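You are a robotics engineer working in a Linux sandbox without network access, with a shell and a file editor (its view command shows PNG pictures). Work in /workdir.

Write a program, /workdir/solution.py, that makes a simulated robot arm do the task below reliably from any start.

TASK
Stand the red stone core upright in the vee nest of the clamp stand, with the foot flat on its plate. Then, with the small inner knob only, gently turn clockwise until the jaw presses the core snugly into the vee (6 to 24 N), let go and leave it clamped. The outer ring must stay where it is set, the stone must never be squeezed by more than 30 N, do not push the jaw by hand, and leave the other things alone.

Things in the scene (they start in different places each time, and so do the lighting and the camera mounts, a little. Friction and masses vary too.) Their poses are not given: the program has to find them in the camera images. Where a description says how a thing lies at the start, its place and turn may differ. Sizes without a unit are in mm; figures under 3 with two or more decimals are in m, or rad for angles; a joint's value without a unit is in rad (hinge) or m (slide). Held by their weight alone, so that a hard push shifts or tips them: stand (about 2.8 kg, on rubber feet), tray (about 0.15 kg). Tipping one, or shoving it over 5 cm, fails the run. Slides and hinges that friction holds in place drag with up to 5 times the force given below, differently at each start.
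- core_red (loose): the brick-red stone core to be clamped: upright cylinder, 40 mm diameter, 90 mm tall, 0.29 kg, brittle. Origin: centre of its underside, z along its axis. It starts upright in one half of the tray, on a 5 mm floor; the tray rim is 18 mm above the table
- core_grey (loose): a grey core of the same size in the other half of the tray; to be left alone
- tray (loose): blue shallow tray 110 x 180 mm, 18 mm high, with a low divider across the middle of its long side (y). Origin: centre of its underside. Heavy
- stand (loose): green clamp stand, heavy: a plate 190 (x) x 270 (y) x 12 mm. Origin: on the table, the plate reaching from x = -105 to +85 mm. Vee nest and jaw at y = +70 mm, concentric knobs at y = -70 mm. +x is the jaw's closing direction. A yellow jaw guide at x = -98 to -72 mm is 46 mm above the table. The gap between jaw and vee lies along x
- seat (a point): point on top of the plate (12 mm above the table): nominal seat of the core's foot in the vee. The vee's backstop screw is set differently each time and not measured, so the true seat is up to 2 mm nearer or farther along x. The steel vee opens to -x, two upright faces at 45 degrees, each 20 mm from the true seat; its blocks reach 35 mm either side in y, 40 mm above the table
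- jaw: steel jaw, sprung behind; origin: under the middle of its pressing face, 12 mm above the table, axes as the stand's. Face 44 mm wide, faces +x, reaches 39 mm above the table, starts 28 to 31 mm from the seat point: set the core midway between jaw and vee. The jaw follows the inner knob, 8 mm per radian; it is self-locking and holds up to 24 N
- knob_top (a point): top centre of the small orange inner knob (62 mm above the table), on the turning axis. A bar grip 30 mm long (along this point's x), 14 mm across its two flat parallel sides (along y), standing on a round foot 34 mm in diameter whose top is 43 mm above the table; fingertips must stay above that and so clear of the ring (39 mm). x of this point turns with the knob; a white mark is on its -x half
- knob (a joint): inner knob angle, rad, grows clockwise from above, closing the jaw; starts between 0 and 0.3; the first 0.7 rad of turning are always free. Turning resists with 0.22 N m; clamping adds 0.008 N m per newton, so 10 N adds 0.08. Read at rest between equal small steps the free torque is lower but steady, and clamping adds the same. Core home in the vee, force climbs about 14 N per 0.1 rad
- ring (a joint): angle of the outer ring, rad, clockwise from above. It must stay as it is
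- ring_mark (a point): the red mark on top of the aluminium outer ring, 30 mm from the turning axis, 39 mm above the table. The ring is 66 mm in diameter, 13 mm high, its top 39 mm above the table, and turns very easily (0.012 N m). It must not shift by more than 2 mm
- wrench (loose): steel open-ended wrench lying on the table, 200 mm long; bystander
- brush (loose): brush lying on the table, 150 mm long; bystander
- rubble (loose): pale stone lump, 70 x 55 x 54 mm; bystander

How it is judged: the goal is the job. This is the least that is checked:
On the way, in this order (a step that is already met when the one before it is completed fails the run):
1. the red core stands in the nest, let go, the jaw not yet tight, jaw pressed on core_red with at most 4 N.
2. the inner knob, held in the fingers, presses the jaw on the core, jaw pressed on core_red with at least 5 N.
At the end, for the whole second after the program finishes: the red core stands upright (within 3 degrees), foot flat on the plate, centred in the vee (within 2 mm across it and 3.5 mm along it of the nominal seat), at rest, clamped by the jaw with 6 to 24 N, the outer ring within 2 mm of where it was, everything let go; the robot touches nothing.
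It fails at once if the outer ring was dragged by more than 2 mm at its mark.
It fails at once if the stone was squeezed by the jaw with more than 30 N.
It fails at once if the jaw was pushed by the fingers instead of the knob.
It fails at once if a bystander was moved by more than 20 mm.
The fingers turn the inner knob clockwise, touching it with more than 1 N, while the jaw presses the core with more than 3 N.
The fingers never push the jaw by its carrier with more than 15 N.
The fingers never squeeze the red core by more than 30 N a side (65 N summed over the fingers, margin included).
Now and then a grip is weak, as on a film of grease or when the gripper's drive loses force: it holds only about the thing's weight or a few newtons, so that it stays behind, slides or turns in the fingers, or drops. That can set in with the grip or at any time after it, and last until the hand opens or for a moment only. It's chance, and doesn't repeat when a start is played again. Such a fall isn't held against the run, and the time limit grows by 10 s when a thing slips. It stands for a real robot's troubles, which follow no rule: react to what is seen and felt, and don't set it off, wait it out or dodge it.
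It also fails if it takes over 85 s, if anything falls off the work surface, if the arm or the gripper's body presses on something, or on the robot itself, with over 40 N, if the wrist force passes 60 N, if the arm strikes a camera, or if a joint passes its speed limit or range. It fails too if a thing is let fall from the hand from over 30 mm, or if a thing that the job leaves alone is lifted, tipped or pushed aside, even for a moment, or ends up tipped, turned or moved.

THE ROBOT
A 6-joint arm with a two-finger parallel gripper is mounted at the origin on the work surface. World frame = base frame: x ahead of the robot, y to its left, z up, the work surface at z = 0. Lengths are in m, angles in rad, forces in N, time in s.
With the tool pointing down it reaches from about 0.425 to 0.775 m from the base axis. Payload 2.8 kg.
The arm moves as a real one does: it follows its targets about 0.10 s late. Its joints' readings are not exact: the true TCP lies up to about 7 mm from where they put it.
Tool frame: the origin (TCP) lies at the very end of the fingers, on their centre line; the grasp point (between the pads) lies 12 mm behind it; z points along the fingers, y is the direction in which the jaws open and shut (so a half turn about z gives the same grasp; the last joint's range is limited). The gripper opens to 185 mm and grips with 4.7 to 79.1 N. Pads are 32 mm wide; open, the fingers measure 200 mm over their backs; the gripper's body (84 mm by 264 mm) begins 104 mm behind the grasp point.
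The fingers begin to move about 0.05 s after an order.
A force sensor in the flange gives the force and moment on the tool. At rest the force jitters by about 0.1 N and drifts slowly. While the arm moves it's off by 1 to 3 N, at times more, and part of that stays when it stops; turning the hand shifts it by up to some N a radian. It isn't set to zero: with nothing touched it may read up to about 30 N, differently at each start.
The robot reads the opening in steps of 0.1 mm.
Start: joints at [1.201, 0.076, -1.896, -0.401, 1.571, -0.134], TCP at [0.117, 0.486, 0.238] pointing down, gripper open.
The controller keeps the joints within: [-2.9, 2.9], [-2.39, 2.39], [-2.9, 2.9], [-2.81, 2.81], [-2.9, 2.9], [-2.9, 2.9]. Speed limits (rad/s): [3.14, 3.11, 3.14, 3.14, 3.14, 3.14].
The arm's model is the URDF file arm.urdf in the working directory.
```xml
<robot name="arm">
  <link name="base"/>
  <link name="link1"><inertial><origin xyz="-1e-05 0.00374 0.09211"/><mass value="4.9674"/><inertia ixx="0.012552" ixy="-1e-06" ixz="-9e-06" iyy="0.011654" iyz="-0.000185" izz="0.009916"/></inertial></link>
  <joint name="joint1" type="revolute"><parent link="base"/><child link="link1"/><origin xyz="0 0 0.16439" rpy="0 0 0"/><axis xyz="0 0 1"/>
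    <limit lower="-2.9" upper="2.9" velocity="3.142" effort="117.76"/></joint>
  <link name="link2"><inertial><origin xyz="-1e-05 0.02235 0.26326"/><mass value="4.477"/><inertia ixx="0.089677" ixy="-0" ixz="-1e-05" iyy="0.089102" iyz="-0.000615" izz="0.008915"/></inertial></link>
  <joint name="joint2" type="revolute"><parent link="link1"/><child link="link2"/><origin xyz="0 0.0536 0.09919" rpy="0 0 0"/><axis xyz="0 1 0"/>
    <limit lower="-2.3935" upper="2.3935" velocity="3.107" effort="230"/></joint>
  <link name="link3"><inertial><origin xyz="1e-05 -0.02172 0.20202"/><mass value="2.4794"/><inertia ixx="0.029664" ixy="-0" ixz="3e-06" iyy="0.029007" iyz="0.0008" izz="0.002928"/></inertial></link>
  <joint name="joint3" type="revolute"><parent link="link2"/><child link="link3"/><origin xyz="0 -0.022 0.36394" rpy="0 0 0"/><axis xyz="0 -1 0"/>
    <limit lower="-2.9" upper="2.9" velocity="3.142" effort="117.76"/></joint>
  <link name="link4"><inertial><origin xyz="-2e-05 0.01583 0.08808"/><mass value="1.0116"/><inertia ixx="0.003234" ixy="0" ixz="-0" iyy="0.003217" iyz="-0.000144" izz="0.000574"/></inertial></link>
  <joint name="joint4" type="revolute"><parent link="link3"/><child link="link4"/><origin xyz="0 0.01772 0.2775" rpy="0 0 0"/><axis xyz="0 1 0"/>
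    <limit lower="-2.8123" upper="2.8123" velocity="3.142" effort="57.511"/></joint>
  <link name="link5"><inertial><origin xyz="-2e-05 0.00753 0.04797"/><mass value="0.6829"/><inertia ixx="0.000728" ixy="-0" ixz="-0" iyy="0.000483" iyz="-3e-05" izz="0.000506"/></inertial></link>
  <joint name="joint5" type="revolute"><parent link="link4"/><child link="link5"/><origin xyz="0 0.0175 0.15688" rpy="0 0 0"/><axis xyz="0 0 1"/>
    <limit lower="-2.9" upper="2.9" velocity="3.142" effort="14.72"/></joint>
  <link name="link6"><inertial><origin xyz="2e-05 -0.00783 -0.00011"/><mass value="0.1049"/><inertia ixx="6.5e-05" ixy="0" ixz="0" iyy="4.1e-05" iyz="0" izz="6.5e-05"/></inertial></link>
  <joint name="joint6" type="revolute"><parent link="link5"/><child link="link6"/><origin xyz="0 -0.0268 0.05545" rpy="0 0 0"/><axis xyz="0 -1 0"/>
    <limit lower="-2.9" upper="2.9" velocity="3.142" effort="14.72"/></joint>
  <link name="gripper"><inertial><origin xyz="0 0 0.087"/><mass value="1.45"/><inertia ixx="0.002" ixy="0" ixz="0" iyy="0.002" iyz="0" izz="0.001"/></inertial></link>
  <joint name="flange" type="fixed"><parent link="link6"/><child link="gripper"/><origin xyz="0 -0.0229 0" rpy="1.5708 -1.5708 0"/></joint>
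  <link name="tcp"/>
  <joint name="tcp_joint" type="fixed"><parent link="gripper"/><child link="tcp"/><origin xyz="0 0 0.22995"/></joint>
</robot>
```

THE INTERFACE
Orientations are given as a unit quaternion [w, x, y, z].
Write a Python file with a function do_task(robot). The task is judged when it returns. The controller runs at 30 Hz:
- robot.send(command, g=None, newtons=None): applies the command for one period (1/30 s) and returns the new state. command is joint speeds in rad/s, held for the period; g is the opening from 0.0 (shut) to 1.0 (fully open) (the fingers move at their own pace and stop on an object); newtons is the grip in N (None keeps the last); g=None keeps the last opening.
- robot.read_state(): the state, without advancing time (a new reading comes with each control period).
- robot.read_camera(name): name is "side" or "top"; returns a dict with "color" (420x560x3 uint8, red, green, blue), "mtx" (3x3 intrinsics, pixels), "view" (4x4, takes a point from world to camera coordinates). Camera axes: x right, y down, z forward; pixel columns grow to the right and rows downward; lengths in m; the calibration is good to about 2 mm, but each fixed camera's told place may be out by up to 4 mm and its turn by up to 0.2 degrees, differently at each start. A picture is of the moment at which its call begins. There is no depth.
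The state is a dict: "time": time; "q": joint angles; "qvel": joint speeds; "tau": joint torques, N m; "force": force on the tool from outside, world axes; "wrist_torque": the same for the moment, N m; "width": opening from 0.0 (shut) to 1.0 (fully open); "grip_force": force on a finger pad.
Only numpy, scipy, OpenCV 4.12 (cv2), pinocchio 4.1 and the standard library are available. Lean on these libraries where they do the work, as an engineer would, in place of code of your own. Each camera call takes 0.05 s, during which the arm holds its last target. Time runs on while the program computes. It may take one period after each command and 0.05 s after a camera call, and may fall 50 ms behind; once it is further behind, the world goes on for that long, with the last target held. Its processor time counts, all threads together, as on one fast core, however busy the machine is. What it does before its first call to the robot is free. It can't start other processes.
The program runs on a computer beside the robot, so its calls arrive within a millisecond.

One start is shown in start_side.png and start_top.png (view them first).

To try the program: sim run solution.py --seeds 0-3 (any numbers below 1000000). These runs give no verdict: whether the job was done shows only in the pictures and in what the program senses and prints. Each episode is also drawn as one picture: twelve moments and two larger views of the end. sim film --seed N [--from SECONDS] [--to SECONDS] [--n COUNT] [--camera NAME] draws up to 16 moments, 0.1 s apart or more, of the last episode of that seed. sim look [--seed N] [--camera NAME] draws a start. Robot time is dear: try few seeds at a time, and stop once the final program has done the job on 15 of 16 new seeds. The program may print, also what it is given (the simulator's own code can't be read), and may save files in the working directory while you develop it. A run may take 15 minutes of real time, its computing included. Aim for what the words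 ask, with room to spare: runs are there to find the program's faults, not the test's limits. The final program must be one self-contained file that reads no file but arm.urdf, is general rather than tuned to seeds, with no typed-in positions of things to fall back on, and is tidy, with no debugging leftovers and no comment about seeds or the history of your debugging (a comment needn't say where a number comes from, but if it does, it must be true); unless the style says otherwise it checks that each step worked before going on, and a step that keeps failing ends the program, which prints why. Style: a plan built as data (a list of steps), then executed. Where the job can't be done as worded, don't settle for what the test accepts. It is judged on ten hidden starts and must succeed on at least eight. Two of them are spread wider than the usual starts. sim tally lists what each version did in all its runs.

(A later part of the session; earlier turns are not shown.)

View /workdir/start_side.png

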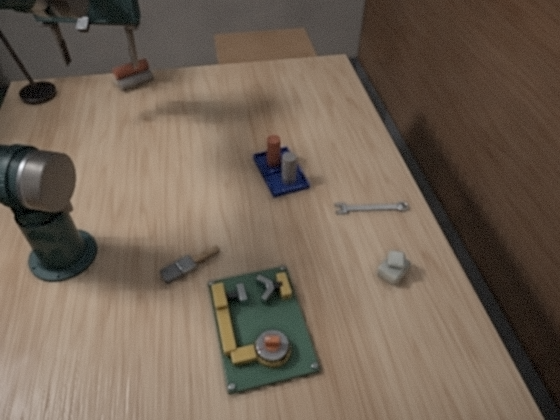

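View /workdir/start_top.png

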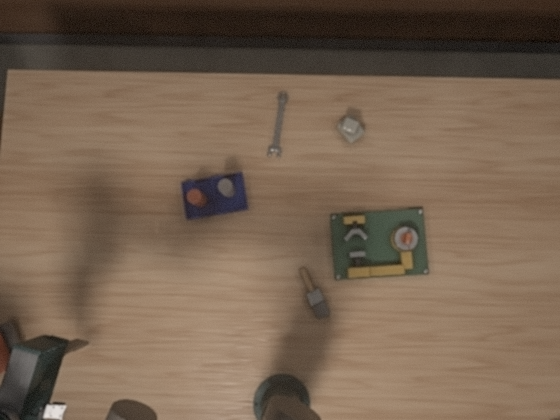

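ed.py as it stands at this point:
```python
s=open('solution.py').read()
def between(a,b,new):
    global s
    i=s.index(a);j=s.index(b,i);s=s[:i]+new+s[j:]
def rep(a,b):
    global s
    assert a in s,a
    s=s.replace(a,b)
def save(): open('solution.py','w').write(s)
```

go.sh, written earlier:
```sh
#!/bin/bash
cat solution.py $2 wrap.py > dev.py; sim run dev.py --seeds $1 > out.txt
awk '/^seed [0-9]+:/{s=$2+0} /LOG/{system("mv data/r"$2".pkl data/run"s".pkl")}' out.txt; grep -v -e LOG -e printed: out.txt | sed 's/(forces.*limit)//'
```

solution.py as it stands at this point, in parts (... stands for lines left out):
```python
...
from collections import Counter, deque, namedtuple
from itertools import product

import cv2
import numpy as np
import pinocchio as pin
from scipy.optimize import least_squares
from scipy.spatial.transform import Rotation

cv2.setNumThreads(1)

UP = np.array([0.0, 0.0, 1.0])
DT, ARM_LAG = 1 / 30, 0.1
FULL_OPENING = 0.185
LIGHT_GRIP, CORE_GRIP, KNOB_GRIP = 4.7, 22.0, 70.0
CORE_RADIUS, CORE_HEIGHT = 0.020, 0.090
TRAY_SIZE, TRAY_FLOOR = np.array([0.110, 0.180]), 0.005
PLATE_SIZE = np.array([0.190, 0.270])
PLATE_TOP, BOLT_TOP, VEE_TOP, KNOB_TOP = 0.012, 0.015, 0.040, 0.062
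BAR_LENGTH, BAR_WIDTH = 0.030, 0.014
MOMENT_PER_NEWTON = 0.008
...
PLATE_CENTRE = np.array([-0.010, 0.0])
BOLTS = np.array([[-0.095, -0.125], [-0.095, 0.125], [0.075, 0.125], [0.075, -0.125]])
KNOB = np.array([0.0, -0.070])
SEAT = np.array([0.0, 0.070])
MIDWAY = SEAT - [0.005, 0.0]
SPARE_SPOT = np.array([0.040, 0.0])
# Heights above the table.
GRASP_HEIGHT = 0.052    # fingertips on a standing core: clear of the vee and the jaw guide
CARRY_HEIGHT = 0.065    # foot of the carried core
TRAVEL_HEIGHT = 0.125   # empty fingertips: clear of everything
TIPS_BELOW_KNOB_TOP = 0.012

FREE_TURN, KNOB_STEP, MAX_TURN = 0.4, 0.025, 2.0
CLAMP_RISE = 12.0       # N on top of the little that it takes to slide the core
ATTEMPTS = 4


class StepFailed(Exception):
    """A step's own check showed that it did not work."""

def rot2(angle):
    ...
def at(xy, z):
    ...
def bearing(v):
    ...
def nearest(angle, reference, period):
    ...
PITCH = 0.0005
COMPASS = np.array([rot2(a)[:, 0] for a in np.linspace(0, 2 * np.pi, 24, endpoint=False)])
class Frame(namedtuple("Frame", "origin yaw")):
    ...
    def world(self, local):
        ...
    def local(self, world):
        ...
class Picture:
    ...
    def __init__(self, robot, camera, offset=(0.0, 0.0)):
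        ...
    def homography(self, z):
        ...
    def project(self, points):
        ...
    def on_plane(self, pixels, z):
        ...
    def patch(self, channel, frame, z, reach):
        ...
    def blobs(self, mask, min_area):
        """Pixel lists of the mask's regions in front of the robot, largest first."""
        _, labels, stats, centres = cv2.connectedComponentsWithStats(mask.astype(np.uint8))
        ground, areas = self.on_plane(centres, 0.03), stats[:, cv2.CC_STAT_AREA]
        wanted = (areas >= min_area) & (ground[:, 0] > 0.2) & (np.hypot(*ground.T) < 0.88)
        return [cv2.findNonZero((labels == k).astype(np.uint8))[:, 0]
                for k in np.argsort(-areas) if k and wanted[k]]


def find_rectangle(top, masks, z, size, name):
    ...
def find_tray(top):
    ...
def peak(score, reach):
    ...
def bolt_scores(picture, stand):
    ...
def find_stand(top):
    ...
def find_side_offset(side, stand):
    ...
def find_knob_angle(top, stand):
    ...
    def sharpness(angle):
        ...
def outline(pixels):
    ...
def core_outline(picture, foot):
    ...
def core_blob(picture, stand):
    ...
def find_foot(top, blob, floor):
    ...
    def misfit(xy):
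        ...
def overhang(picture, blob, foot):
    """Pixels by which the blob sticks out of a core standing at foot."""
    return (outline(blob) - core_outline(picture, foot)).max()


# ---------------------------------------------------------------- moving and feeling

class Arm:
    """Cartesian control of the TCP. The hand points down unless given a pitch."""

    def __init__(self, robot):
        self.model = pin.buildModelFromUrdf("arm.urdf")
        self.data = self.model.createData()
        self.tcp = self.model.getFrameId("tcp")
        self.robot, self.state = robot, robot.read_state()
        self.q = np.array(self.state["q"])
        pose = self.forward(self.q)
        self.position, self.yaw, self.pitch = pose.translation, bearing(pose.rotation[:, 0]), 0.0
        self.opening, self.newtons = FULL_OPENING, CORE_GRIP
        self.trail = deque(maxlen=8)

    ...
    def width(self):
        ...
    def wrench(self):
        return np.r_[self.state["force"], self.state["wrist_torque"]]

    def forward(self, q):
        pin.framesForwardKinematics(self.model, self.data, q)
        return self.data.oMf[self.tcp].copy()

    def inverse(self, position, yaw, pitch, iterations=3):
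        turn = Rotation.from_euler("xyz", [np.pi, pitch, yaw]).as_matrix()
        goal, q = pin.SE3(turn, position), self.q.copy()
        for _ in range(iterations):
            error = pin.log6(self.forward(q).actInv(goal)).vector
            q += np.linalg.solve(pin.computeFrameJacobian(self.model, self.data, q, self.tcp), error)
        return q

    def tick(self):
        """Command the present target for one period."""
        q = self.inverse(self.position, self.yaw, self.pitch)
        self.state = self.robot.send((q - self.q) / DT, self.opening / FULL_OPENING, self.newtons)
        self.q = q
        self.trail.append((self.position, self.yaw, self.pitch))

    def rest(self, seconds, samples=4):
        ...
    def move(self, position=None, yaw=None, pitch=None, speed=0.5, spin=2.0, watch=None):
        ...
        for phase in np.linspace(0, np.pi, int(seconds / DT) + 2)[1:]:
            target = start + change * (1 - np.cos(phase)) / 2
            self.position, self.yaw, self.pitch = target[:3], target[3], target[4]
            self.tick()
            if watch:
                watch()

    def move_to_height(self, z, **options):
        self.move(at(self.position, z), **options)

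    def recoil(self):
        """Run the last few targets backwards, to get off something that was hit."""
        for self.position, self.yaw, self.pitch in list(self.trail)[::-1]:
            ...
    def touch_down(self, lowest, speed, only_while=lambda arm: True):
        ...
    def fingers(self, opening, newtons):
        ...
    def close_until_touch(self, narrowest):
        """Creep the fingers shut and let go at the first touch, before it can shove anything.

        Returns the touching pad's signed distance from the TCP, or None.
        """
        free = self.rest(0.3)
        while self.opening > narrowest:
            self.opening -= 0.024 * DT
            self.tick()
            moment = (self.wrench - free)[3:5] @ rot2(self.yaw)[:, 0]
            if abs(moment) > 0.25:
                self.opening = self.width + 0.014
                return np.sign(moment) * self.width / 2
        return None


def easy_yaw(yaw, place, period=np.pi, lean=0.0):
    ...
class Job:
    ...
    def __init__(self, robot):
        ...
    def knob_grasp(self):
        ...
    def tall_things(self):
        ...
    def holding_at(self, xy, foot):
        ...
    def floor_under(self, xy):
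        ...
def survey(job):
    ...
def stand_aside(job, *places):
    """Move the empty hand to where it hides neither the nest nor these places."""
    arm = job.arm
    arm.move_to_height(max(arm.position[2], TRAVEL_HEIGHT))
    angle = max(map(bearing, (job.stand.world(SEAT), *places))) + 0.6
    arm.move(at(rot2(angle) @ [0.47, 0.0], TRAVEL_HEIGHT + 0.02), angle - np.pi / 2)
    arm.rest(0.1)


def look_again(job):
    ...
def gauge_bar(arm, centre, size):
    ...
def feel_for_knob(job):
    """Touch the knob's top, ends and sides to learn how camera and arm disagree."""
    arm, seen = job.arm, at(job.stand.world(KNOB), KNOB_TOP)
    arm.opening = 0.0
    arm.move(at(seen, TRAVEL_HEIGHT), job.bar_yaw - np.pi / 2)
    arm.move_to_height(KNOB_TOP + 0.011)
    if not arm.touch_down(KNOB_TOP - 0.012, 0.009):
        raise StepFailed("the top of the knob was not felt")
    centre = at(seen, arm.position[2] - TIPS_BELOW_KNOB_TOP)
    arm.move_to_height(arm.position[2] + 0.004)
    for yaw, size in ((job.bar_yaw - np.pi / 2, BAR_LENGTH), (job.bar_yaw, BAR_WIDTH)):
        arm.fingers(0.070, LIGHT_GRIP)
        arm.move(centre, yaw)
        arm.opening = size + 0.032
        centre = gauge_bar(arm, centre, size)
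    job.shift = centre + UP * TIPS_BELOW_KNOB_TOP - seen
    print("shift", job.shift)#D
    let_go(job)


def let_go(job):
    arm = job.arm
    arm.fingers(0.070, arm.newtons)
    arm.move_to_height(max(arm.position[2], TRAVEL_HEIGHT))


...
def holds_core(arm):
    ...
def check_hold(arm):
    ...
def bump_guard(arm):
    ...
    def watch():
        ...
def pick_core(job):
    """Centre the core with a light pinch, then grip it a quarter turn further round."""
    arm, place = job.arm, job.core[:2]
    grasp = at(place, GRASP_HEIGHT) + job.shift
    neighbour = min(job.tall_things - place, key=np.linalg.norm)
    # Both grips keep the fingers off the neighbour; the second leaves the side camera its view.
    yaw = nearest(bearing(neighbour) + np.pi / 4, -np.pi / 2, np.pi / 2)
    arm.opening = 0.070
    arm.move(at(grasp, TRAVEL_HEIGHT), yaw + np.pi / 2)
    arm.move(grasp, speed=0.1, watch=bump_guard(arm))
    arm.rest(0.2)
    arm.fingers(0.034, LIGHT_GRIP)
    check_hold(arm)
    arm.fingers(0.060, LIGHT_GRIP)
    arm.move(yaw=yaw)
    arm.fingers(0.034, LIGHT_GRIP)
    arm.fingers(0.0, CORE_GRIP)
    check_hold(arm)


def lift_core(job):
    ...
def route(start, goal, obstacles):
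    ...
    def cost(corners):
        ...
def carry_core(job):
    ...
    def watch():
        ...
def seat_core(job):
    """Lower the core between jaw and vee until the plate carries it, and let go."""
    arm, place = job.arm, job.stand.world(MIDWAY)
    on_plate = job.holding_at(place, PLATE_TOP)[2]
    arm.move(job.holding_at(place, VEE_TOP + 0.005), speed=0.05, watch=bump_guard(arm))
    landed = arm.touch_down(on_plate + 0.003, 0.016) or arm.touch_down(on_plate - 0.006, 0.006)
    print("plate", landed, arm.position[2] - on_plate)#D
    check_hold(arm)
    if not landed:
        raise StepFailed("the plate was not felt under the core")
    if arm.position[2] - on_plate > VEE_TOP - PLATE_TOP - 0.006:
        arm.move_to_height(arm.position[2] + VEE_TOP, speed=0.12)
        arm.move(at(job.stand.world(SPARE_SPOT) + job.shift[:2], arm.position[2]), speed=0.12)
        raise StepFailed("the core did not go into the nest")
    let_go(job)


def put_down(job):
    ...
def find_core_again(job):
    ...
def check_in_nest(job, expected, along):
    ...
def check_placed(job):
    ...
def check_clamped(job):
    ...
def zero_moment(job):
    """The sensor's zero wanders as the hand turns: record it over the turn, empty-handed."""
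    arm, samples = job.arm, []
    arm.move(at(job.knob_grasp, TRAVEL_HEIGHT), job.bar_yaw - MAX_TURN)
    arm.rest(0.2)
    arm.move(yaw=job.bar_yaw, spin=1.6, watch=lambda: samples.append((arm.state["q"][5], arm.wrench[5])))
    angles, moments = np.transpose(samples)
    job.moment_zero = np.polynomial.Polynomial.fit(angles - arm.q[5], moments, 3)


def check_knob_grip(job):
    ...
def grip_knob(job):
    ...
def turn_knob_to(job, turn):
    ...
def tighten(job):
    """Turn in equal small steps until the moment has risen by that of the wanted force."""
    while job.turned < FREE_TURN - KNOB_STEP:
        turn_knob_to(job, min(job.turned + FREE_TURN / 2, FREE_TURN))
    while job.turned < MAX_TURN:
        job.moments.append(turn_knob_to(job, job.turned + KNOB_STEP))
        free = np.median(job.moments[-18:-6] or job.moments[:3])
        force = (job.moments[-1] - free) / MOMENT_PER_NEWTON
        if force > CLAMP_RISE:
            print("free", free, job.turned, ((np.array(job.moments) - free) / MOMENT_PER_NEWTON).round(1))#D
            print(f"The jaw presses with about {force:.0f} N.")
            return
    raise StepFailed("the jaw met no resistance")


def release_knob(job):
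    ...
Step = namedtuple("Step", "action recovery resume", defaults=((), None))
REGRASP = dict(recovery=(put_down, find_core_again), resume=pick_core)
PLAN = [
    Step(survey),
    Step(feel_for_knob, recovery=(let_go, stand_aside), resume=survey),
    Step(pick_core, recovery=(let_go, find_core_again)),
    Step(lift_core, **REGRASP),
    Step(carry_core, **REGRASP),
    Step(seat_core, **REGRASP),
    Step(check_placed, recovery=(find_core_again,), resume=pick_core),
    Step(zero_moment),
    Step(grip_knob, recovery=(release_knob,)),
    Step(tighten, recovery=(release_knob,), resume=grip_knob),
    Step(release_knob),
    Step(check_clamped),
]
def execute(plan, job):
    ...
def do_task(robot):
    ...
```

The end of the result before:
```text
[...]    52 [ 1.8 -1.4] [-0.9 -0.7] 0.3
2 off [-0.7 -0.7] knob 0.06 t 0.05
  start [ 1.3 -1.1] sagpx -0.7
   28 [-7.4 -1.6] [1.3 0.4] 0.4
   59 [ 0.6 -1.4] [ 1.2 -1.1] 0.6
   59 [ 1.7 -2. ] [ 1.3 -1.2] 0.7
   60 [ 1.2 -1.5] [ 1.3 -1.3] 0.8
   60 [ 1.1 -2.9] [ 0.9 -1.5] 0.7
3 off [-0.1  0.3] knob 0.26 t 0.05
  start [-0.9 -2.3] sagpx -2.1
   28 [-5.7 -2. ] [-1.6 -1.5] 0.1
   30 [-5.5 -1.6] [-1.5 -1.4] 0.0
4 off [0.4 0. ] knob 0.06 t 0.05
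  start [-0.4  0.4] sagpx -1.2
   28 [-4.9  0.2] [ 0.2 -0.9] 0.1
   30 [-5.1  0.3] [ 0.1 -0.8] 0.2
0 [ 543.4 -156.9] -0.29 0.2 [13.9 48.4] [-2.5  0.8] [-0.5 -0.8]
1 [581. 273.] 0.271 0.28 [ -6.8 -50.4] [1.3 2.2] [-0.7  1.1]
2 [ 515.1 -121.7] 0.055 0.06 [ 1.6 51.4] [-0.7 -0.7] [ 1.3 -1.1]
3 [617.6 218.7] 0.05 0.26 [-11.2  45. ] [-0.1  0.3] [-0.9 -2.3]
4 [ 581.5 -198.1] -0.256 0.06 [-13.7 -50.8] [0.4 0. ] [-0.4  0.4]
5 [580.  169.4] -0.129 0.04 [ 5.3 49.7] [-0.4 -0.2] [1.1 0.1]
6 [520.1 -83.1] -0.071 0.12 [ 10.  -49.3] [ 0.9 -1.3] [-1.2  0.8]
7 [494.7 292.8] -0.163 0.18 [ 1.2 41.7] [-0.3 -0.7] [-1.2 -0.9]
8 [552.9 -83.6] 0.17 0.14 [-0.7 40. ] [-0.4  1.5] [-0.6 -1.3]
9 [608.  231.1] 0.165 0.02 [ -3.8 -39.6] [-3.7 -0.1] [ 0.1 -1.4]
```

```bash
cd /workdir; ./go.sh 3-8
```

```text
seed 3: ran (79.12 s, 0.12 s of it while the program computed)
  peaks : {'wrist_N': 13.32, 'joint_speed': 0.61}
    gauge 0.03 0.02953881785675588 0.002426630729223103
    12.1 feel_for_knob: the fingers missed the knob
    gauge 0.03 0.030281503954924696 0.0023980658792935317
    25.9 feel_for_knob: the fingers missed the knob
    gauge 0.03 0.02959594755661502 0.0023980658792935334
    gauge 0.014 0.01468325387365912 -0.0001994934445768773
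    shift [ 0.0023 -0.0007  0.0035]
    sag 0.0 -2.7969876145856745
    plate True 1.1102230246251565e-16
    stand moved 7.646794766724696e-05
    core [-0.0061 -0.0024] -1.2830591995139855 -1.5750393588988345
    free 0.2220781404840496 1.0250000000000026 [-2.1 -1.9 -1.3 -0.7  0.2 -1.  -1.   0.  -1.3 -0.6  0.2  0.2  0.1 -0.4 -0.1 -0.2 -0.   1.4  3.9  3.9  3.8  4.9  7.2 10.3 13.8]
    The jaw presses with about 14 N.
    zero err N 0.07596091186564453
    stand moved 0.0001417635811143403
    core [-0.0022 -0.0017] -1.185989146191936 -1.3435978345560216
    Done: the core is clamped in the vee.
seed 4: ran (58.73 s, 0.17 s of it while the program computed)
  peaks : {'wrist_N': 13.89, 'joint_speed': 0.61}
    gauge 0.03 0.02953881785675588 0.008425249214432771
    gauge 0.014 0.013883438075631162 -0.0005994013435908557
    shift [ 0.0078 -0.0032  0.0035]
    sag 0.0 -1.1791235651527643
    plate True 0.00020000000000011675
    stand moved 8.053347260639221e-05
    core [-0.0028  0.0031] 0.35303059807353065 -0.42512917079724843
    free 0.23689385832255053 1.4499999999999975 [-2.  -2.1 -1.1 -1.7 -0.2 -0.9 -2.  -1.4 -0.7 -1.   0.3 -0.1  0.  -0.6 -1.1 -0.1 -0.5 -0.7 -0.8 -0.9  0.3  1.1  0.1 -0.1 -0.1  0.8  1.2 -1.1 -0.8 -0.5 -0.8
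     -1.   0.1  0.8  2.1  3.   2.5  3.1  4.9  7.7 10.3 13.7]
    The jaw presses with about 14 N.
    zero err N 0.11113843531567781
    stand moved 0.0002201274928935737
    core [0.0041 0.003 ] -0.011327497383945229 -0.14015293810848561
    Done: the core is clamped in the vee.
seed 5: ran (54.72 s, 0.08 s of it while the program computed)
  peaks : {'wrist_N': 14.13, 'joint_speed': 0.61}
    gauge 0.03 0.029938725755769856 0.00622575576985589
    gauge 0.014 0.013940567775490303 -0.003027413587604292
    shift [ 0.0056 -0.004   0.0035]
    sag 0.0 -2.407692305085476
    plate True -0.0003999999999998796
    stand moved 0.0007698986417968845
    core [-0.0042 -0.0036] 0.5997376181967109 -0.4299696128006474
    free 0.21896352092565896 1.1999999999999993 [-2.3 -0.5 -1.1 -2.7  0.6 -0.8 -2.3  0.1 -0.4 -2.4 -0.  -2.  -0.2  0.4  2.6  0.9  1.7 -0.8 -1.4 -2.2 -0.1 -2.8  0.3 -1.4  0.1  2.   2.9  0.9  4.6  6.4 11.6
     12. ]
    The jaw presses with about 12 N.
    zero err N -1.8584469896588267
    stand moved 0.0006069936715977775
    core [-0.0009 -0.0019] -0.6423785699045652 -0.5796310708259256
    Done: the core is clamped in the vee.
seed 6: ran (54.48 s, 0.08 s of it while the program computed)
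  peaks : {'wrist_N': 13.8, 'joint_speed': 0.75}
    gauge 0.03 0.02988159605591072 0.00579728302091234
    gauge 0.014 0.013997697475349444 -0.0002566231444360162
    shift [ 0.0056 -0.0014  0.0035]
    sag 0.0 -0.07108208787636272
    plate True 0.0012000000000001315
    stand moved 0.00015298553939512016
    core [-0.0044 -0.0003] -0.7377792199124045 0.5242897547495886
    free 0.24786161400073037 1.2500000000000018 [-0.8 -1.4  1.5  1.   2.2  1.4  1.2 -1.4 -1.7  0.4  1.2 -1.5 -0.5  1.8  1.7  0.2 -0.4  0.8  1.  -2.  -0.6 -0.4 -0.7 -0.1  0.1  0.6  2.1  4.3  6.6  3.2  1.7
      5.2  9.6 12.4]
    The jaw presses with about 12 N.
    zero err N -1.109902256472152
    stand moved 0.000132748900482621
    core [ 0.0011 -0.0005] -0.47612345191477345 -0.5489769461432275
    Done: the core is clamped in the vee.
seed 7: ran (54.24 s, 0.07 s of it while the program computed)
  peaks : {'wrist_N': 13.84, 'joint_speed': 0.61}
    gauge 0.03 0.029938725755769856 0.003826308375772025
    gauge 0.014 0.013940567775490303 0.0034273214866182697
    shift [0.0048 0.0019 0.0035]
    sag 0.0 -2.842865091615721
    plate True 0.0010000000000001258
    stand moved 0.00015957369050983994
    core [-0.0058 -0.0008] 0.2542694850058922 -0.648280322941531
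    free 0.22295749153827982 1.1749999999999985 [-0.9 -1.3 -0.3 -0.3 -0.5 -0.6 -1.  -1.1 -0.1 -0.7 -0.4 -0.5 -0.7 -1.2 -0.8 -0.1  0.   0.1 -0.4 -0.2  0.2  0.3  0.  -0.   0.7  1.7  2.9  6.   8.3 11.4 14.6]
    The jaw presses with about 15 N.
    zero err N -1.0581635027430285
    stand moved 0.00021872596122279875
    core [-0.0023 -0.0003] -1.0665735737120485 -1.2058435875934208
    Done: the core is clamped in the vee.
seed 8: ran (54.23 s, 0.09 s of it while the program computed)
  peaks : {'wrist_N': 13.73, 'joint_speed': 0.71}
    gauge 0.03 0.029938725755769856 0.003826308375772025
    gauge 0.014 0.013483530176617185 -0.0007993552930978445
    shift [ 0.0038 -0.0007  0.0035]
    sag 0.0 -1.3292851964727959
    plate True 1.1102230246251565e-16
    stand moved 0.0002979171981205564
    core [-0.0061  0.    ] 0.6880430990197439 -0.9596970930034558
    free 0.24601837126486809 1.1749999999999998 [-0.6 -0.4 -0.3  1.2 -0.6 -1.6 -1.   0.7 -0.6 -0.7 -0.3 -0.2  0.8  0.4 -1.3 -0.8  0.2 -0.2 -0.7 -0.8  1.   0.5 -1.   0.2  1.3  1.5  1.   3.5  6.3  9.7 12.2]
    The jaw presses with about 12 N.
    zero err N 0.4401758764074697
    stand moved 0.0003605337371995754
    core [-0.0001  0.001 ] 0.1693907755434907 -1.26602946277211
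    Done: the core is clamped in the vee.
seed 3 drawn, picture: /workdir/pics/film_24_3.png
seed 4 drawn, picture: /workdir/pics/film_24_4.png
seed 5 drawn, picture: /workdir/pics/film_24_5.png
seed 6 drawn, picture: /workdir/pics/film_24_6.png
seed 7 drawn, picture: /workdir/pics/film_24_7.png
seed 8 drawn, picture: /workdir/pics/film_24_8.png
6 run
```

```bash
cd /workdir; python3 - <<'E'
from ed import *
rep('if abs(moment) > 0.25:','if abs(moment) > 0.25 or self.state["grip_force"] > 1.0:')
rep('return np.sign(moment) * self.width / 2','return np.copysign(self.width / 2, moment)')
rep('CLAMP_RISE = 12.0','CLAMP_RISE = 13.0')
rep('MOMENT_PER_NEWTON).round(1))#D','MOMENT_PER_NEWTON).round(1)[-14:])#D')
save()
E
./go.sh 9-16 | grep -v -e gauge -e "stand moved 0.000" -e drawn
```

```text
seed 9: ran (59.67 s, 0.1 s of it while the program computed)
  peaks : {'wrist_N': 12.98, 'joint_speed': 0.61}
    shift [-0.0003 -0.0037  0.0035]
    sag 0.0 -1.324835374159818
    plate True 0.0008000000000001201
    core [-0.0057 -0.0012] 0.46056345721474656 -1.3362023762809088
    free 0.24014736458376787 1.4749999999999988 [-0.   0.   0.4  0.3 -0.7 -0.   1.2 -0.1  0.9  1.9  4.3  7.7 10.1 13.3]
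    The jaw presses with about 13 N.
    zero err N -0.6723014432536596
    core [ 0.0015 -0.0003] -0.9992243669688463 -1.2561719984481243
    Done: the core is clamped in the vee.
seed 10: ran (53.43 s, 0.09 s of it while the program computed)
  peaks : {'wrist_N': 13.58, 'joint_speed': 0.75}
    shift [ 0.0037 -0.0039  0.0035]
    sag 0.0 -1.6568577356201217
    plate True 0.0008000000000001201
    core [-0.0058 -0.0007] 0.5273069036694551 0.1582844383050599
    free 0.25187193014993225 1.149999999999998 [-1.   0.4 -0.4 -0.9 -2.3 -3.1  1.3  3.2  1.5  2.8  6.6 10.1 11.5 17.2]
    The jaw presses with about 17 N.
    zero err N 2.172510072851824
    core [ 0.0003 -0.0008] 0.023202106998724048 -0.05384498489740963
    Done: the core is clamped in the vee.
seed 11: ran (54.99 s, 0.09 s of it while the program computed)
  peaks : {'wrist_N': 19.0, 'joint_speed': 0.72}
    shift [ 0.0078 -0.003   0.0032]
    sag 0.0 -3.009448195594615
    plate True 0.005800000000000173
    core [-0.005   0.0004] 0.7830350031480293 -1.2251386117824552
    free 0.23343064232593708 1.3000000000000016 [ 0.7 -0.7 -0.2 -0.1  2.2  2.5  1.9  2.6  1.8  3.5  6.7  9.4 12.6 15.5]
    The jaw presses with about 16 N.
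    zero err N -0.8427521242515245
    core [-0.0018  0.0017] -0.5082652115137307 -0.6591224230678279
    Done: the core is clamped in the vee.
seed 12: ran (58.57 s, 0.13 s of it while the program computed)
  peaks : {'wrist_N': 13.66, 'joint_speed': 0.61}
    shift [ 0.0032 -0.0026  0.0035]
    sag 0.0 -2.5150546855504388
    plate True 0.0008000000000001201
    core [-0.0039 -0.0004] -1.0089212968921117 -0.3307262035231133
    free 0.2515700905059583 1.450000000000001 [ 0.4  1.5 -0.2  1.3 -1.4 -0.8 -1.9  1.3  0.7  1.9  5.2  6.   9.2 13.7]
    The jaw presses with about 14 N.
    zero err N -0.32354030447086235
    core [0.0009 0.0001] -0.29396679370174184 0.21091417229564513
    Done: the core is clamped in the vee.
seed 13: ran (59.71 s, 0.11 s of it while the program computed)
  peaks : {'wrist_N': 13.94, 'joint_speed': 0.61}
    shift [ 0.0015 -0.0038  0.0035]
    sag 0.0 -3.0015436478049082
    plate True -0.00019999999999988083
    core [-0.0028 -0.0013] -1.666730971616758 -1.7185332899355785
    free 0.23184429740378237 1.4499999999999982 [ 0.2 -0.1  1.  -0.7 -0.8  3.1  3.   0.4  3.2  6.1  5.8 11.  12.6 16.5]
    The jaw presses with about 16 N.
    zero err N -1.0715958488667718
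    core [ 0.0003 -0.0017] -2.1672848864295133 -1.4086120687886137
    Done: the core is clamped in the vee.
seed 14: ran (57.52 s, 0.08 s of it while the program computed)
  peaks : {'wrist_N': 13.93, 'joint_speed': 0.68}
    shift [ 0.0025 -0.0062  0.0035]
    sag 0.0 -0.8894090312590492
    plate True 0.00020000000000011675
    stand moved 8.457842332465493e-05
    core [-0.0078  0.001 ] 0.9694037764249401 1.2182659935298261
    free 0.2351257681926767 1.4000000000000012 [-0.9 -0.3  0.2 -0.2  1.4  1.2 -0.1  0.1  2.5  5.9  8.4 11.2 12.6 16.1]
    The jaw presses with about 16 N.
    zero err N -0.9037699081139646
    core [0.0015 0.0002] -0.040226333042085116 -0.0712106953624243
    Done: the core is clamped in the vee.
seed 15: ran (59.48 s, 0.08 s of it while the program computed)
  peaks : {'wrist_N': 13.76, 'joint_speed': 0.62}
    shift [ 0.0022 -0.0054  0.0035]
    sag 0.0 -0.7401672189194812
    plate True 0.0008000000000001201
    core [-0.0058  0.0027] -1.129571317026091 0.47484349963616523
    free 0.2410901427880197 1.5499999999999976 [ 1.  -0.6 -0.  -0.5 -0.7  0.2  0.   0.8  1.6  4.4  7.2 10.9 11.4 17. ]
    The jaw presses with about 17 N.
    zero err N 2.0937035966871393
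    stand moved 8.67093328627e-05
    core [-0.0002 -0.0004] -1.712209718213046 -0.4958423932282301
    Done: the core is clamped in the vee.
seed 16: ran (58.26 s, 0.09 s of it while the program computed)
  peaks : {'wrist_N': 19.4, 'joint_speed': 0.61}
    shift [0.0064 0.0052 0.0032]
    sag 0.0 -3.634742943344321
    plate True -0.0003999999999998727
    core [-0.0032  0.0011] -0.77046459300675 -0.3427414761984835
    free 0.22407117938136428 1.3999999999999984 [-0.7 -0.4  0.4  0.9 -0.6  3.4  3.4  2.5  2.4  3.   1.7  7.7  8.4 13.4]
    The jaw presses with about 13 N.
    zero err N -1.0264131928300682
    core [0.0008 0.0017] -1.049427580576122 -0.5555378775610507
    Done: the core is clamped in the vee.
8 run
```

```bash
cd /workdir; cat > scan.py <<'E'
import pickle,sys,numpy as np
for i in sys.argv[1:]:
    log=pickle.load(open(f'data/run{i}.pkl','rb'))[0]
    t,w,g=[np.array([l[0][k] for l in log]) for k in('time','width','grip_force')];w=w*185;n=np.array([l[3] for l in log]);o=np.array([l[2] for l in log])
    r=[]
    for N in (22,70):
        k=np.flatnonzero((n==N)&(o==0)&(t>8));k=k[np.isin(k-4,k)]
        if len(k): r.append(f'{t[k[0]]:.1f}-{t[k[-1]]:.1f} g {g[k].min():.1f}..{g[k].max():.1f} w {w[k].min():.1f}..{w[k].max():.1f}')
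    q=np.abs([l[0]['q'] for l in log]).max(0).round(2)
    print(i,r,'core peak',g[(w>35)].max().round(1),q)
E
python3 scan.py $(seq 3 16); python3 plot.py 11 14 32
```

View /workdir/z.png

```text
3 ['46.2-53.7 g 22.0..22.0 w 39.6..39.6', '62.0-74.5 g 70.0..70.0 w 13.7..13.7'] core peak 22.0 [1.2  0.77 2.21 0.91 1.57 2.34]
4 ['19.4-25.9 g 22.0..22.0 w 39.6..39.6', '34.2-54.1 g 70.0..70.0 w 13.6..13.6'] core peak 22.0 [1.2  0.7  2.41 0.92 1.57 1.77]
5 ['18.8-26.4 g 22.0..22.0 w 39.6..39.6', '34.6-50.2 g 70.0..70.0 w 13.6..13.6'] core peak 22.0 [1.2  0.86 2.23 0.98 1.57 2.22]
6 ['18.9-25.4 g 7.4..22.0 w 39.6..39.9', '33.5-50.0 g 70.0..70.0 w 13.6..13.6'] core peak 22.0 [1.2  0.64 2.42 1.07 1.57 2.57]
7 ['18.8-26.4 g 22.0..22.0 w 39.6..39.6', '34.7-49.8 g 70.0..70.0 w 13.6..13.6'] core peak 22.0 [1.2  0.66 2.38 1.23 1.57 2.65]
8 ['19.1-26.5 g 22.0..22.0 w 39.6..39.6', '34.6-49.7 g 70.0..70.0 w 13.6..13.6'] core peak 22.0 [1.2  0.7  2.36 1.03 1.57 2.38]
9 ['18.5-26.4 g 22.0..22.0 w 39.6..39.6', '34.7-55.1 g 70.0..70.0 w 13.6..13.6'] core peak 22.0 [1.2  0.73 2.21 1.1  1.57 2.  ]
10 ['19.4-25.9 g 22.0..22.0 w 39.6..39.6', '34.1-48.8 g 70.0..70.0 w 13.6..13.6'] core peak 22.0 [1.2  0.72 2.45 1.17 1.57 2.32]
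11 ['19.3-25.2 g 19.5..22.0 w 39.6..39.6', '33.2-50.5 g 70.0..70.0 w 13.6..13.7'] core peak 22.0 [1.2  0.71 2.55 1.12 1.57 1.57]
12 ['18.7-25.9 g 22.0..22.0 w 39.6..39.6', '34.1-54.0 g 70.0..70.0 w 13.6..13.6'] core peak 22.0 [1.2  0.74 2.25 1.15 1.57 2.35]
13 ['18.9-27.0 g 22.0..22.0 w 39.6..39.6', '35.3-55.2 g 69.9..70.0 w 13.6..13.6'] core peak 22.0 [1.2  0.7  2.23 0.97 1.57 2.3 ]
14 ['19.3-25.9 g 21.9..21.9 w 39.6..39.6', '34.0-53.0 g 70.0..70.0 w 13.6..13.6'] core peak 21.9 [1.2  0.77 2.5  1.05 1.57 1.77]
15 ['18.7-25.2 g 21.9..22.0 w 39.6..39.6', '33.3-54.9 g 70.0..70.0 w 13.6..13.7'] core peak 22.0 [1.2  0.69 2.47 1.19 1.57 1.6 ]
16 ['18.8-26.6 g 22.0..22.0 w 39.6..39.6', '34.8-53.8 g 70.0..70.0 w 13.6..13.6'] core peak 22.0 [1.2  0.72 2.31 1.18 1.57 2.51]
```

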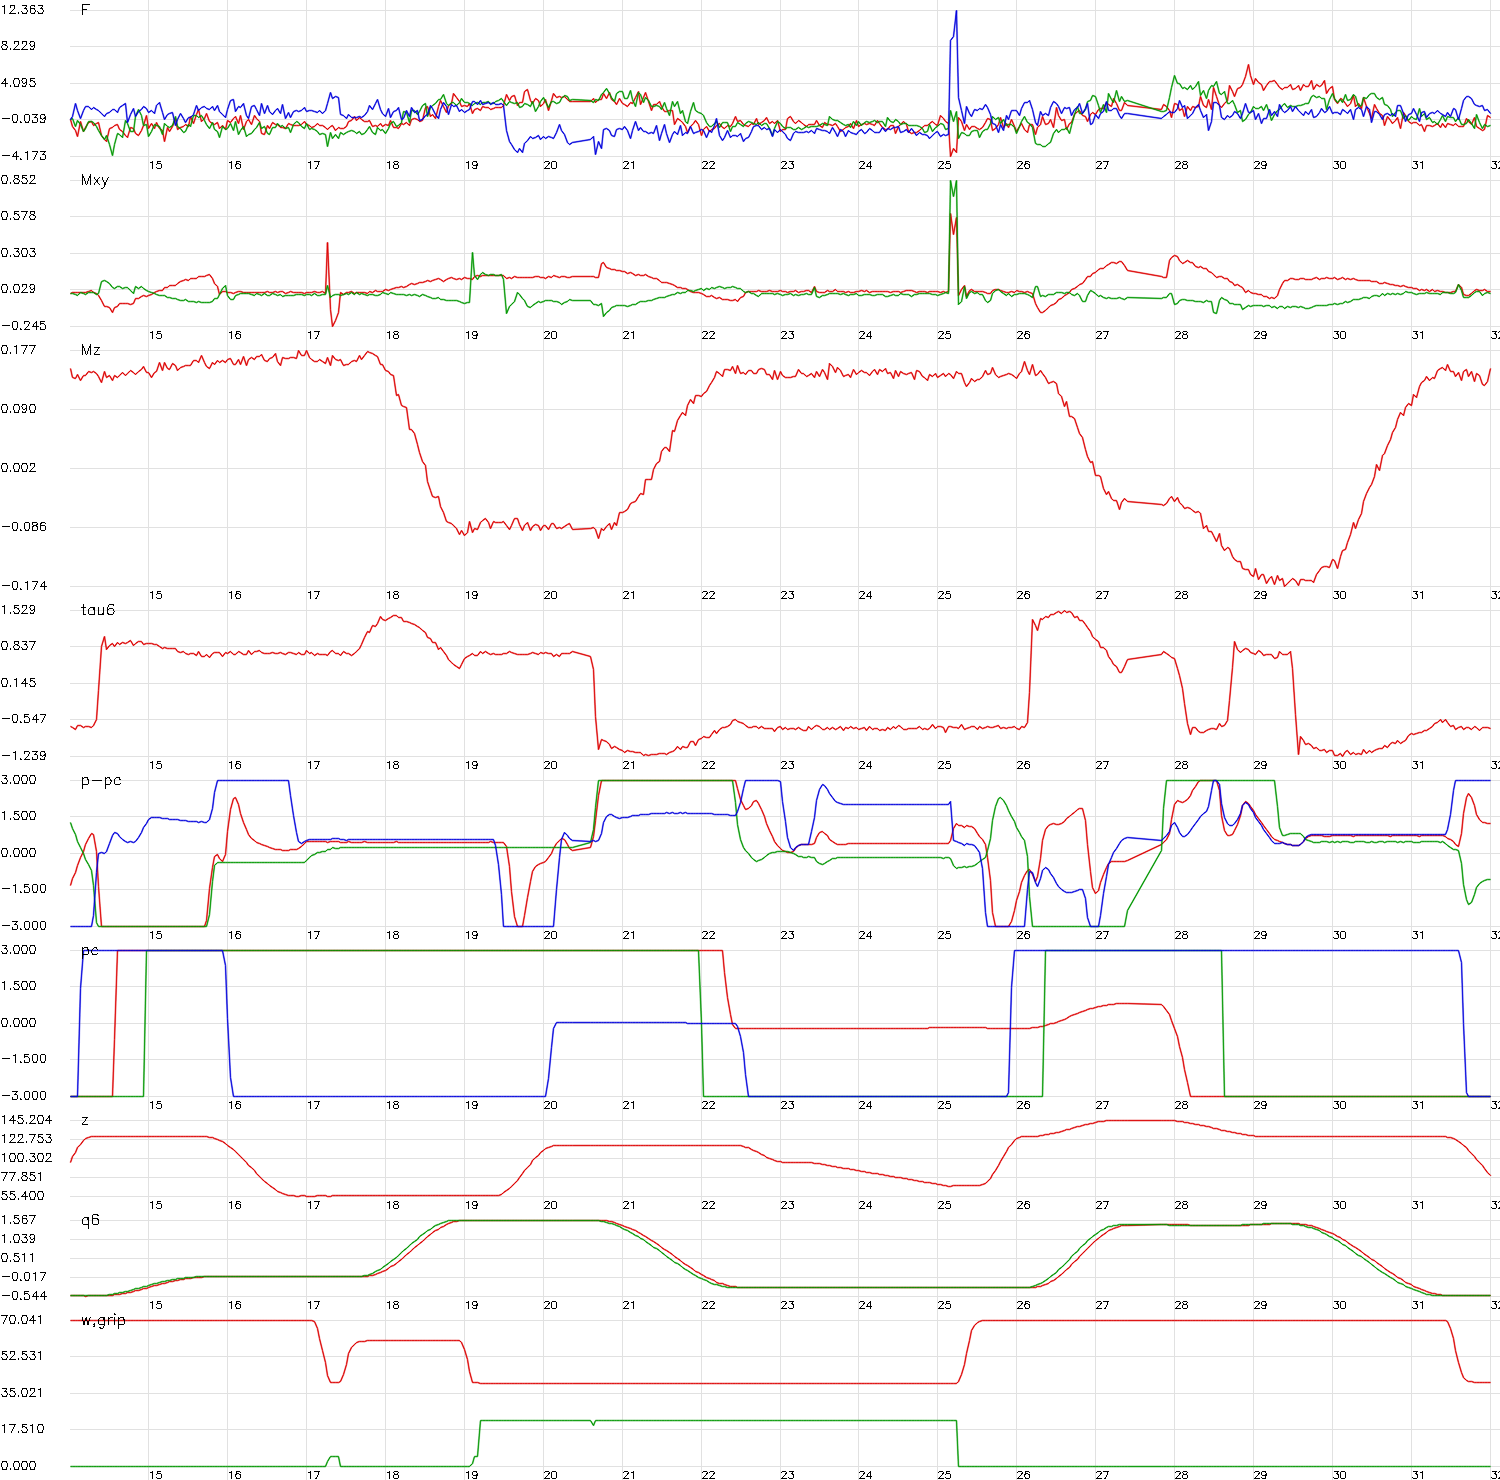

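```bash
cd /workdir; python3 - <<'E'
from ed import *
rep('lean=0.5','lean=MAX_TURN / 2')
rep('yaw = nearest(bearing(neighbour) + np.pi / 4, -np.pi / 2, np.pi / 2)','yaw = easy_yaw(nearest(bearing(neighbour) + np.pi / 4, np.pi / 2, np.pi / 2), place)')
rep('arm.move(at(grasp, TRAVEL_HEIGHT), yaw + np.pi / 2)','arm.travel(grasp, easy_yaw(yaw + np.pi / 2, place))')
rep('arm.move(at(seen, TRAVEL_HEIGHT), job','arm.travel(seen, job')
rep('arm.move(at(job.knob_grasp, TRAVEL_HEIGHT), job','arm.travel(job.knob_grasp, job')
rep('''    arm.move_to_height(max(arm.position[2], TRAVEL_HEIGHT))
    angle''','    angle')
rep('arm.move(at(rot2(angle) @ [0.47, 0.0], TRAVEL_HEIGHT + 0.02), angle - np.pi / 2)','arm.travel(rot2(angle) @ [0.47, 0.0], angle + np.copysign(np.pi / 2, arm.yaw - angle))')
between('    def move(','    def move_to_height','''    def move(self, position=None, yaw=None, speed=0.5, spin=2.0, watch=None, arc=False):
        """A smooth move with the given peak speeds; watch is called each period.

        The path is straight, or with arc it curves round the base.
        """
        start = np.r_[self.position, self.yaw]
        end = np.r_[self.position if position is None else position, self.yaw if yaw is None else yaw]
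        length, turn = np.linalg.norm(end[:3] - start[:3]), end[3] - start[3]
        angle = max(abs(turn), abs(turn - bearing(end) + bearing(start)))
        seconds = max(np.pi / 2 * max(length / speed, angle / spin),
                      2.2 * np.sqrt(length), 0.7 * np.sqrt(angle))
        for phase in np.linspace(0, np.pi, int(seconds / DT) + 2)[1:]:
            share = (1 - np.cos(phase)) / 2
            target = (1 - share) * start + share * end
            if arc:
                radius = (1 - share) * np.hypot(*start[:2]) + share * np.hypot(*end[:2])
                target[:2] *= radius / np.hypot(*target[:2])
            self.position, self.yaw = target[:3], target[3]
            self.tick()
            if watch:
                watch()

    def travel(self, place, yaw):
        self.move(at(place, TRAVEL_HEIGHT), yaw, arc=True)

''')
rep('TCP. The hand points down unless given a pitch.','TCP, with the hand pointing down.')
rep('self.position, self.yaw, self.pitch = pose.translation, bearing(pose.rotation[:, 0]), 0.0','self.position, self.yaw = pose.translation.copy(), bearing(pose.rotation[:, 0])')
rep(', self.pitch','')
rep('position, yaw, pitch, iterations=3','position, yaw');rep('range(iterations)','range(3)')
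rep('''        turn = Rotation.from_euler("xyz", [np.pi, pitch, yaw]).as_matrix()
        goal, q = pin.SE3(turn, position)''','''        goal, q = pin.SE3(pin.rpy.rpyToMatrix(np.pi, 0.0, yaw), position)''')
rep('from scipy.spatial.transform import Rotation\n','')
rep('''        wanted = (areas >= min_area) & (ground[:, 0] > 0.2) & (np.hypot(*ground.T) < 0.88)''','''        reach = np.hypot(*ground.T)
        wanted = (areas >= min_area) & (reach > 0.3) & (reach < 0.88) & (np.abs(bearing(ground.T)) < 1.1)''')
between('    landed = arm','    if arm.position[2] - on_plate >','''    if not arm.touch_down(on_plate + 0.003, 0.016):
        arm.touch_down(on_plate - 0.005, 0.006)
    print("plate", arm.position[2] - on_plate)#D
    check_hold(arm)
''')
rep('''        free = np.median(job.moments[-18:-6] or job.moments[:3])
''','''        free = np.median(job.moments[-18:-6] if len(job.moments) > 10 else job.moments[:5])
''')
rep('if force > CLAMP_RISE:','if len(job.moments) >= 5 and force > CLAMP_RISE:')
save()
E
cat > inj.py <<'E'

_do0=do_task
class _Inj:
    def __init__(s,r): s.r=r; s.n=0; s.k=0; s.mode=None; s.on=False; s.done=False
    def read_state(s): return s.r.read_state()
    def read_camera(s,n):
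        c=s.r.read_camera(n)
        if s.mode is None: s.mode={9777:'behind',10400:'carry',21110:'knob',2647:'nest',617:'slide'}[int(abs(c['view'][0][3])*1e6)]; print('INJECT',s.mode)
        return c
    def send(s,c,g=None,newtons=None):
        s.n+= newtons==22 and g==0 and s.r.read_state()['time']>10; s.k+= newtons==70 and g==0
        if not s.done and {'behind':s.n==9,'carry':s.n==105,'knob':s.k==580,'nest':s.n==175,'slide':s.n==10}[s.mode]: s.on=s.done=True
        if g>0 or (s.mode=='slide' and s.n>18): s.on=False
        if s.on:
            if s.mode=='knob': newtons=4.7
            else: g=.0415/.185 if s.mode!='slide' else .0405/.185
            if s.mode in('carry','nest') and s.n in(115,185): s.on=False
        return s.r.send(c,g,newtons)
def do_task(robot): _do0(_Inj(robot))
E
./go.sh 0-4 inj.py | grep -v -e gauge -e "stand moved 0.000"
```

```text
seed 0: ran (71.18 s, 0.11 s of it while the program computed)
  peaks : {'wrist_N': 20.28, 'joint_speed': 0.61}
    INJECT behind
    shift [-0.0001 -0.0061  0.0035]
    sag 0.053514423377955235 14.499976919371747
    20.7 lift_core: the core is slipping in the fingers
    core [-0.1162  0.4189] 0.3876981456462545 -0.769048990668125
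    sag 0.0 -0.8109280900510782
    plate 1.1102230246251565e-16
    core [-0.0054 -0.0018] 0.5451237483487716 0.5251579099378318
    free 0.2263491134781382 1.2249999999999974 [-0.8 -0.1 -0.2  1.8  2.1  2.4  1.7  1.9  2.5  3.1  6.3 10.  11.9 15.4]
    The jaw presses with about 15 N.
    zero err N -0.6709613872767218
    core [-0.0224  0.0726] 10.114624344049332 3.725342340423765
    67.8 check_clamped: the core is not standing flat on its foot
    core [-0.0231  0.0739] 10.316327595524285 4.177901052244636
    68.3 check_clamped: the core is not standing flat on its foot
    core [-0.0225  0.0722] 9.952286092540248 3.9701453401793856
    68.8 check_clamped: the core is not standing flat on its foot
    stand moved 0.0010447988210748604
    core [-0.0221  0.0734] 10.105712099630466 4.650857319611305
    69.4 check_clamped: the core is not standing flat on its foot
    Giving up: check_clamped failed 4 times: the core is not standing flat on its foot
seed 1: ran (27.04 s, 0.07 s of it while the program computed)
  peaks : {'wrist_N': 13.51, 'joint_speed': 0.61}
    INJECT carry
    shift [ 0.0092 -0.0077  0.0035]
    sag 0.0 -0.6911391341310491
    23.0 carry_core: the hand bumped into something
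    core [-0.1145 -0.168 ] 8.446652595125329 3.8906652244253905
    Giving up: the core is not standing flat on its foot
seed 2: ran (63.51 s, 0.11 s of it while the program computed)
  peaks : {'wrist_N': 36.66, 'joint_speed': 0.62}
    INJECT knob
    shift [-0.0022 -0.006   0.0035]
    sag 0.0 -0.7182929093929715
    plate 1.1102230246251565e-16
    stand moved 0.0010045362957946669
    core [-0.0075 -0.0022] 1.419029994763207 0.3365284447310728
    53.7 tighten: the knob slipped in the fingers
    zero err N 1.3476995555703526
    free 0.2539112132440985 1.5541598945353399 [-0.2 -0.1 -0.9  1.6  1.1  1.   1.7  1.2  1.2  2.9  5.2  9.5 12.5 13.6]
    The jaw presses with about 14 N.
    zero err N 0.5756643159235894
    stand moved 0.002783352777410819
    core [0.0233 0.0967] 8.959953450890907 16.153955178095885
    60.0 check_clamped: the core is not standing flat on its foot
    stand moved 0.0012303591216649146
    core [0.0783 0.1224] 9.639061108035008 10.33724665509584
    60.6 check_clamped: the core is not standing flat on its foot
    core [0.0779 0.1221] 10.00170653303482 10.146860389172218
    61.2 check_clamped: the core is not standing flat on its foot
    core [0.0779 0.1216] 9.811803283064933 10.065881071106674
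    61.7 check_clamped: the core is not standing flat on its foot
    Giving up: check_clamped failed 4 times: the core is not standing flat on its foot
seed 3: ran (49.29 s, 0.09 s of it while the program computed)
  peaks : {'wrist_N': 13.19, 'joint_speed': 0.61}
    INJECT nest
    shift [ 0.0023 -0.0005  0.0035]
    sag 0.0 -2.0752188181635915
    plate 0.014866666666666792
    core [-0.0063 -0.0022] -1.859289543546737 -1.6758096194931795
    free 0.22621425831574765 1.025 [-0.3 -0.8 -0.7 -0.6  0.5  1.9  4.5  4.4  3.9  3.7  4.2  7.9 10.4 13.7]
    The jaw presses with about 14 N.
    zero err N 0.4376250722186708
    stand moved 9.83500924758296e-05
    core [-0.0022 -0.0015] -1.5994608711495886 -1.3777417870668387
    Done: the core is clamped in the vee.
seed 4: ran (71.51 s, 0.11 s of it while the program computed)
  peaks : {'wrist_N': 13.74, 'joint_speed': 0.61}
    INJECT slide
    shift [ 0.008  -0.0032  0.0035]
    sag 0.017750644677191126 4.820876434847236
    20.4 lift_core: the core is slipping in the fingers
    core [-0.0848  0.246 ] -0.6708143089950802 0.3913585470807561
    sag 0.0 -1.8154460879900114
    plate 1.1102230246251565e-16
    core [-0.0033  0.0028] 0.18669304379500318 -1.1300313657309857
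    free 0.2524709145963045 1.4749999999999974 [-0.8 -0.2 -0.   1.6  2.4  2.8  3.5  2.5  2.7  4.6  6.3  9.8 12.2 16.8]
    The jaw presses with about 17 N.
    zero err N -0.08119217882789076
    core [0.0017 0.0126] 2.582743932788958 2.0184060432337105
    68.1 check_clamped: the core is seen [ 1.7 12.6] mm off its place
    core [0.0028 0.0128] 2.8343753295008014 2.341451737152795
    68.6 check_clamped: the core is seen [ 2.8 12.8] mm off its place
    core [0.0026 0.0124] 2.6726343741454457 2.342345887370243
    69.2 check_clamped: the core is seen [ 2.6 12.4] mm off its place
    core [0.0019 0.0112] 2.1783830832511057 2.364451041884763
    69.7 check_clamped: the core is seen [ 1.9 11.2] mm off its place
    Giving up: check_clamped failed 4 times: the core is seen [ 1.9 11.2] mm off its place
seed 0 drawn, picture: /workdir/pics/film_37_0.png
seed 1 drawn, picture: /workdir/pics/film_37_1.png
seed 2 drawn, picture: /workdir/pics/film_37_2.png
seed 3 drawn, picture: /workdir/pics/film_37_3.png
seed 4 drawn, picture: /workdir/pics/film_37_4.png
5 run
```

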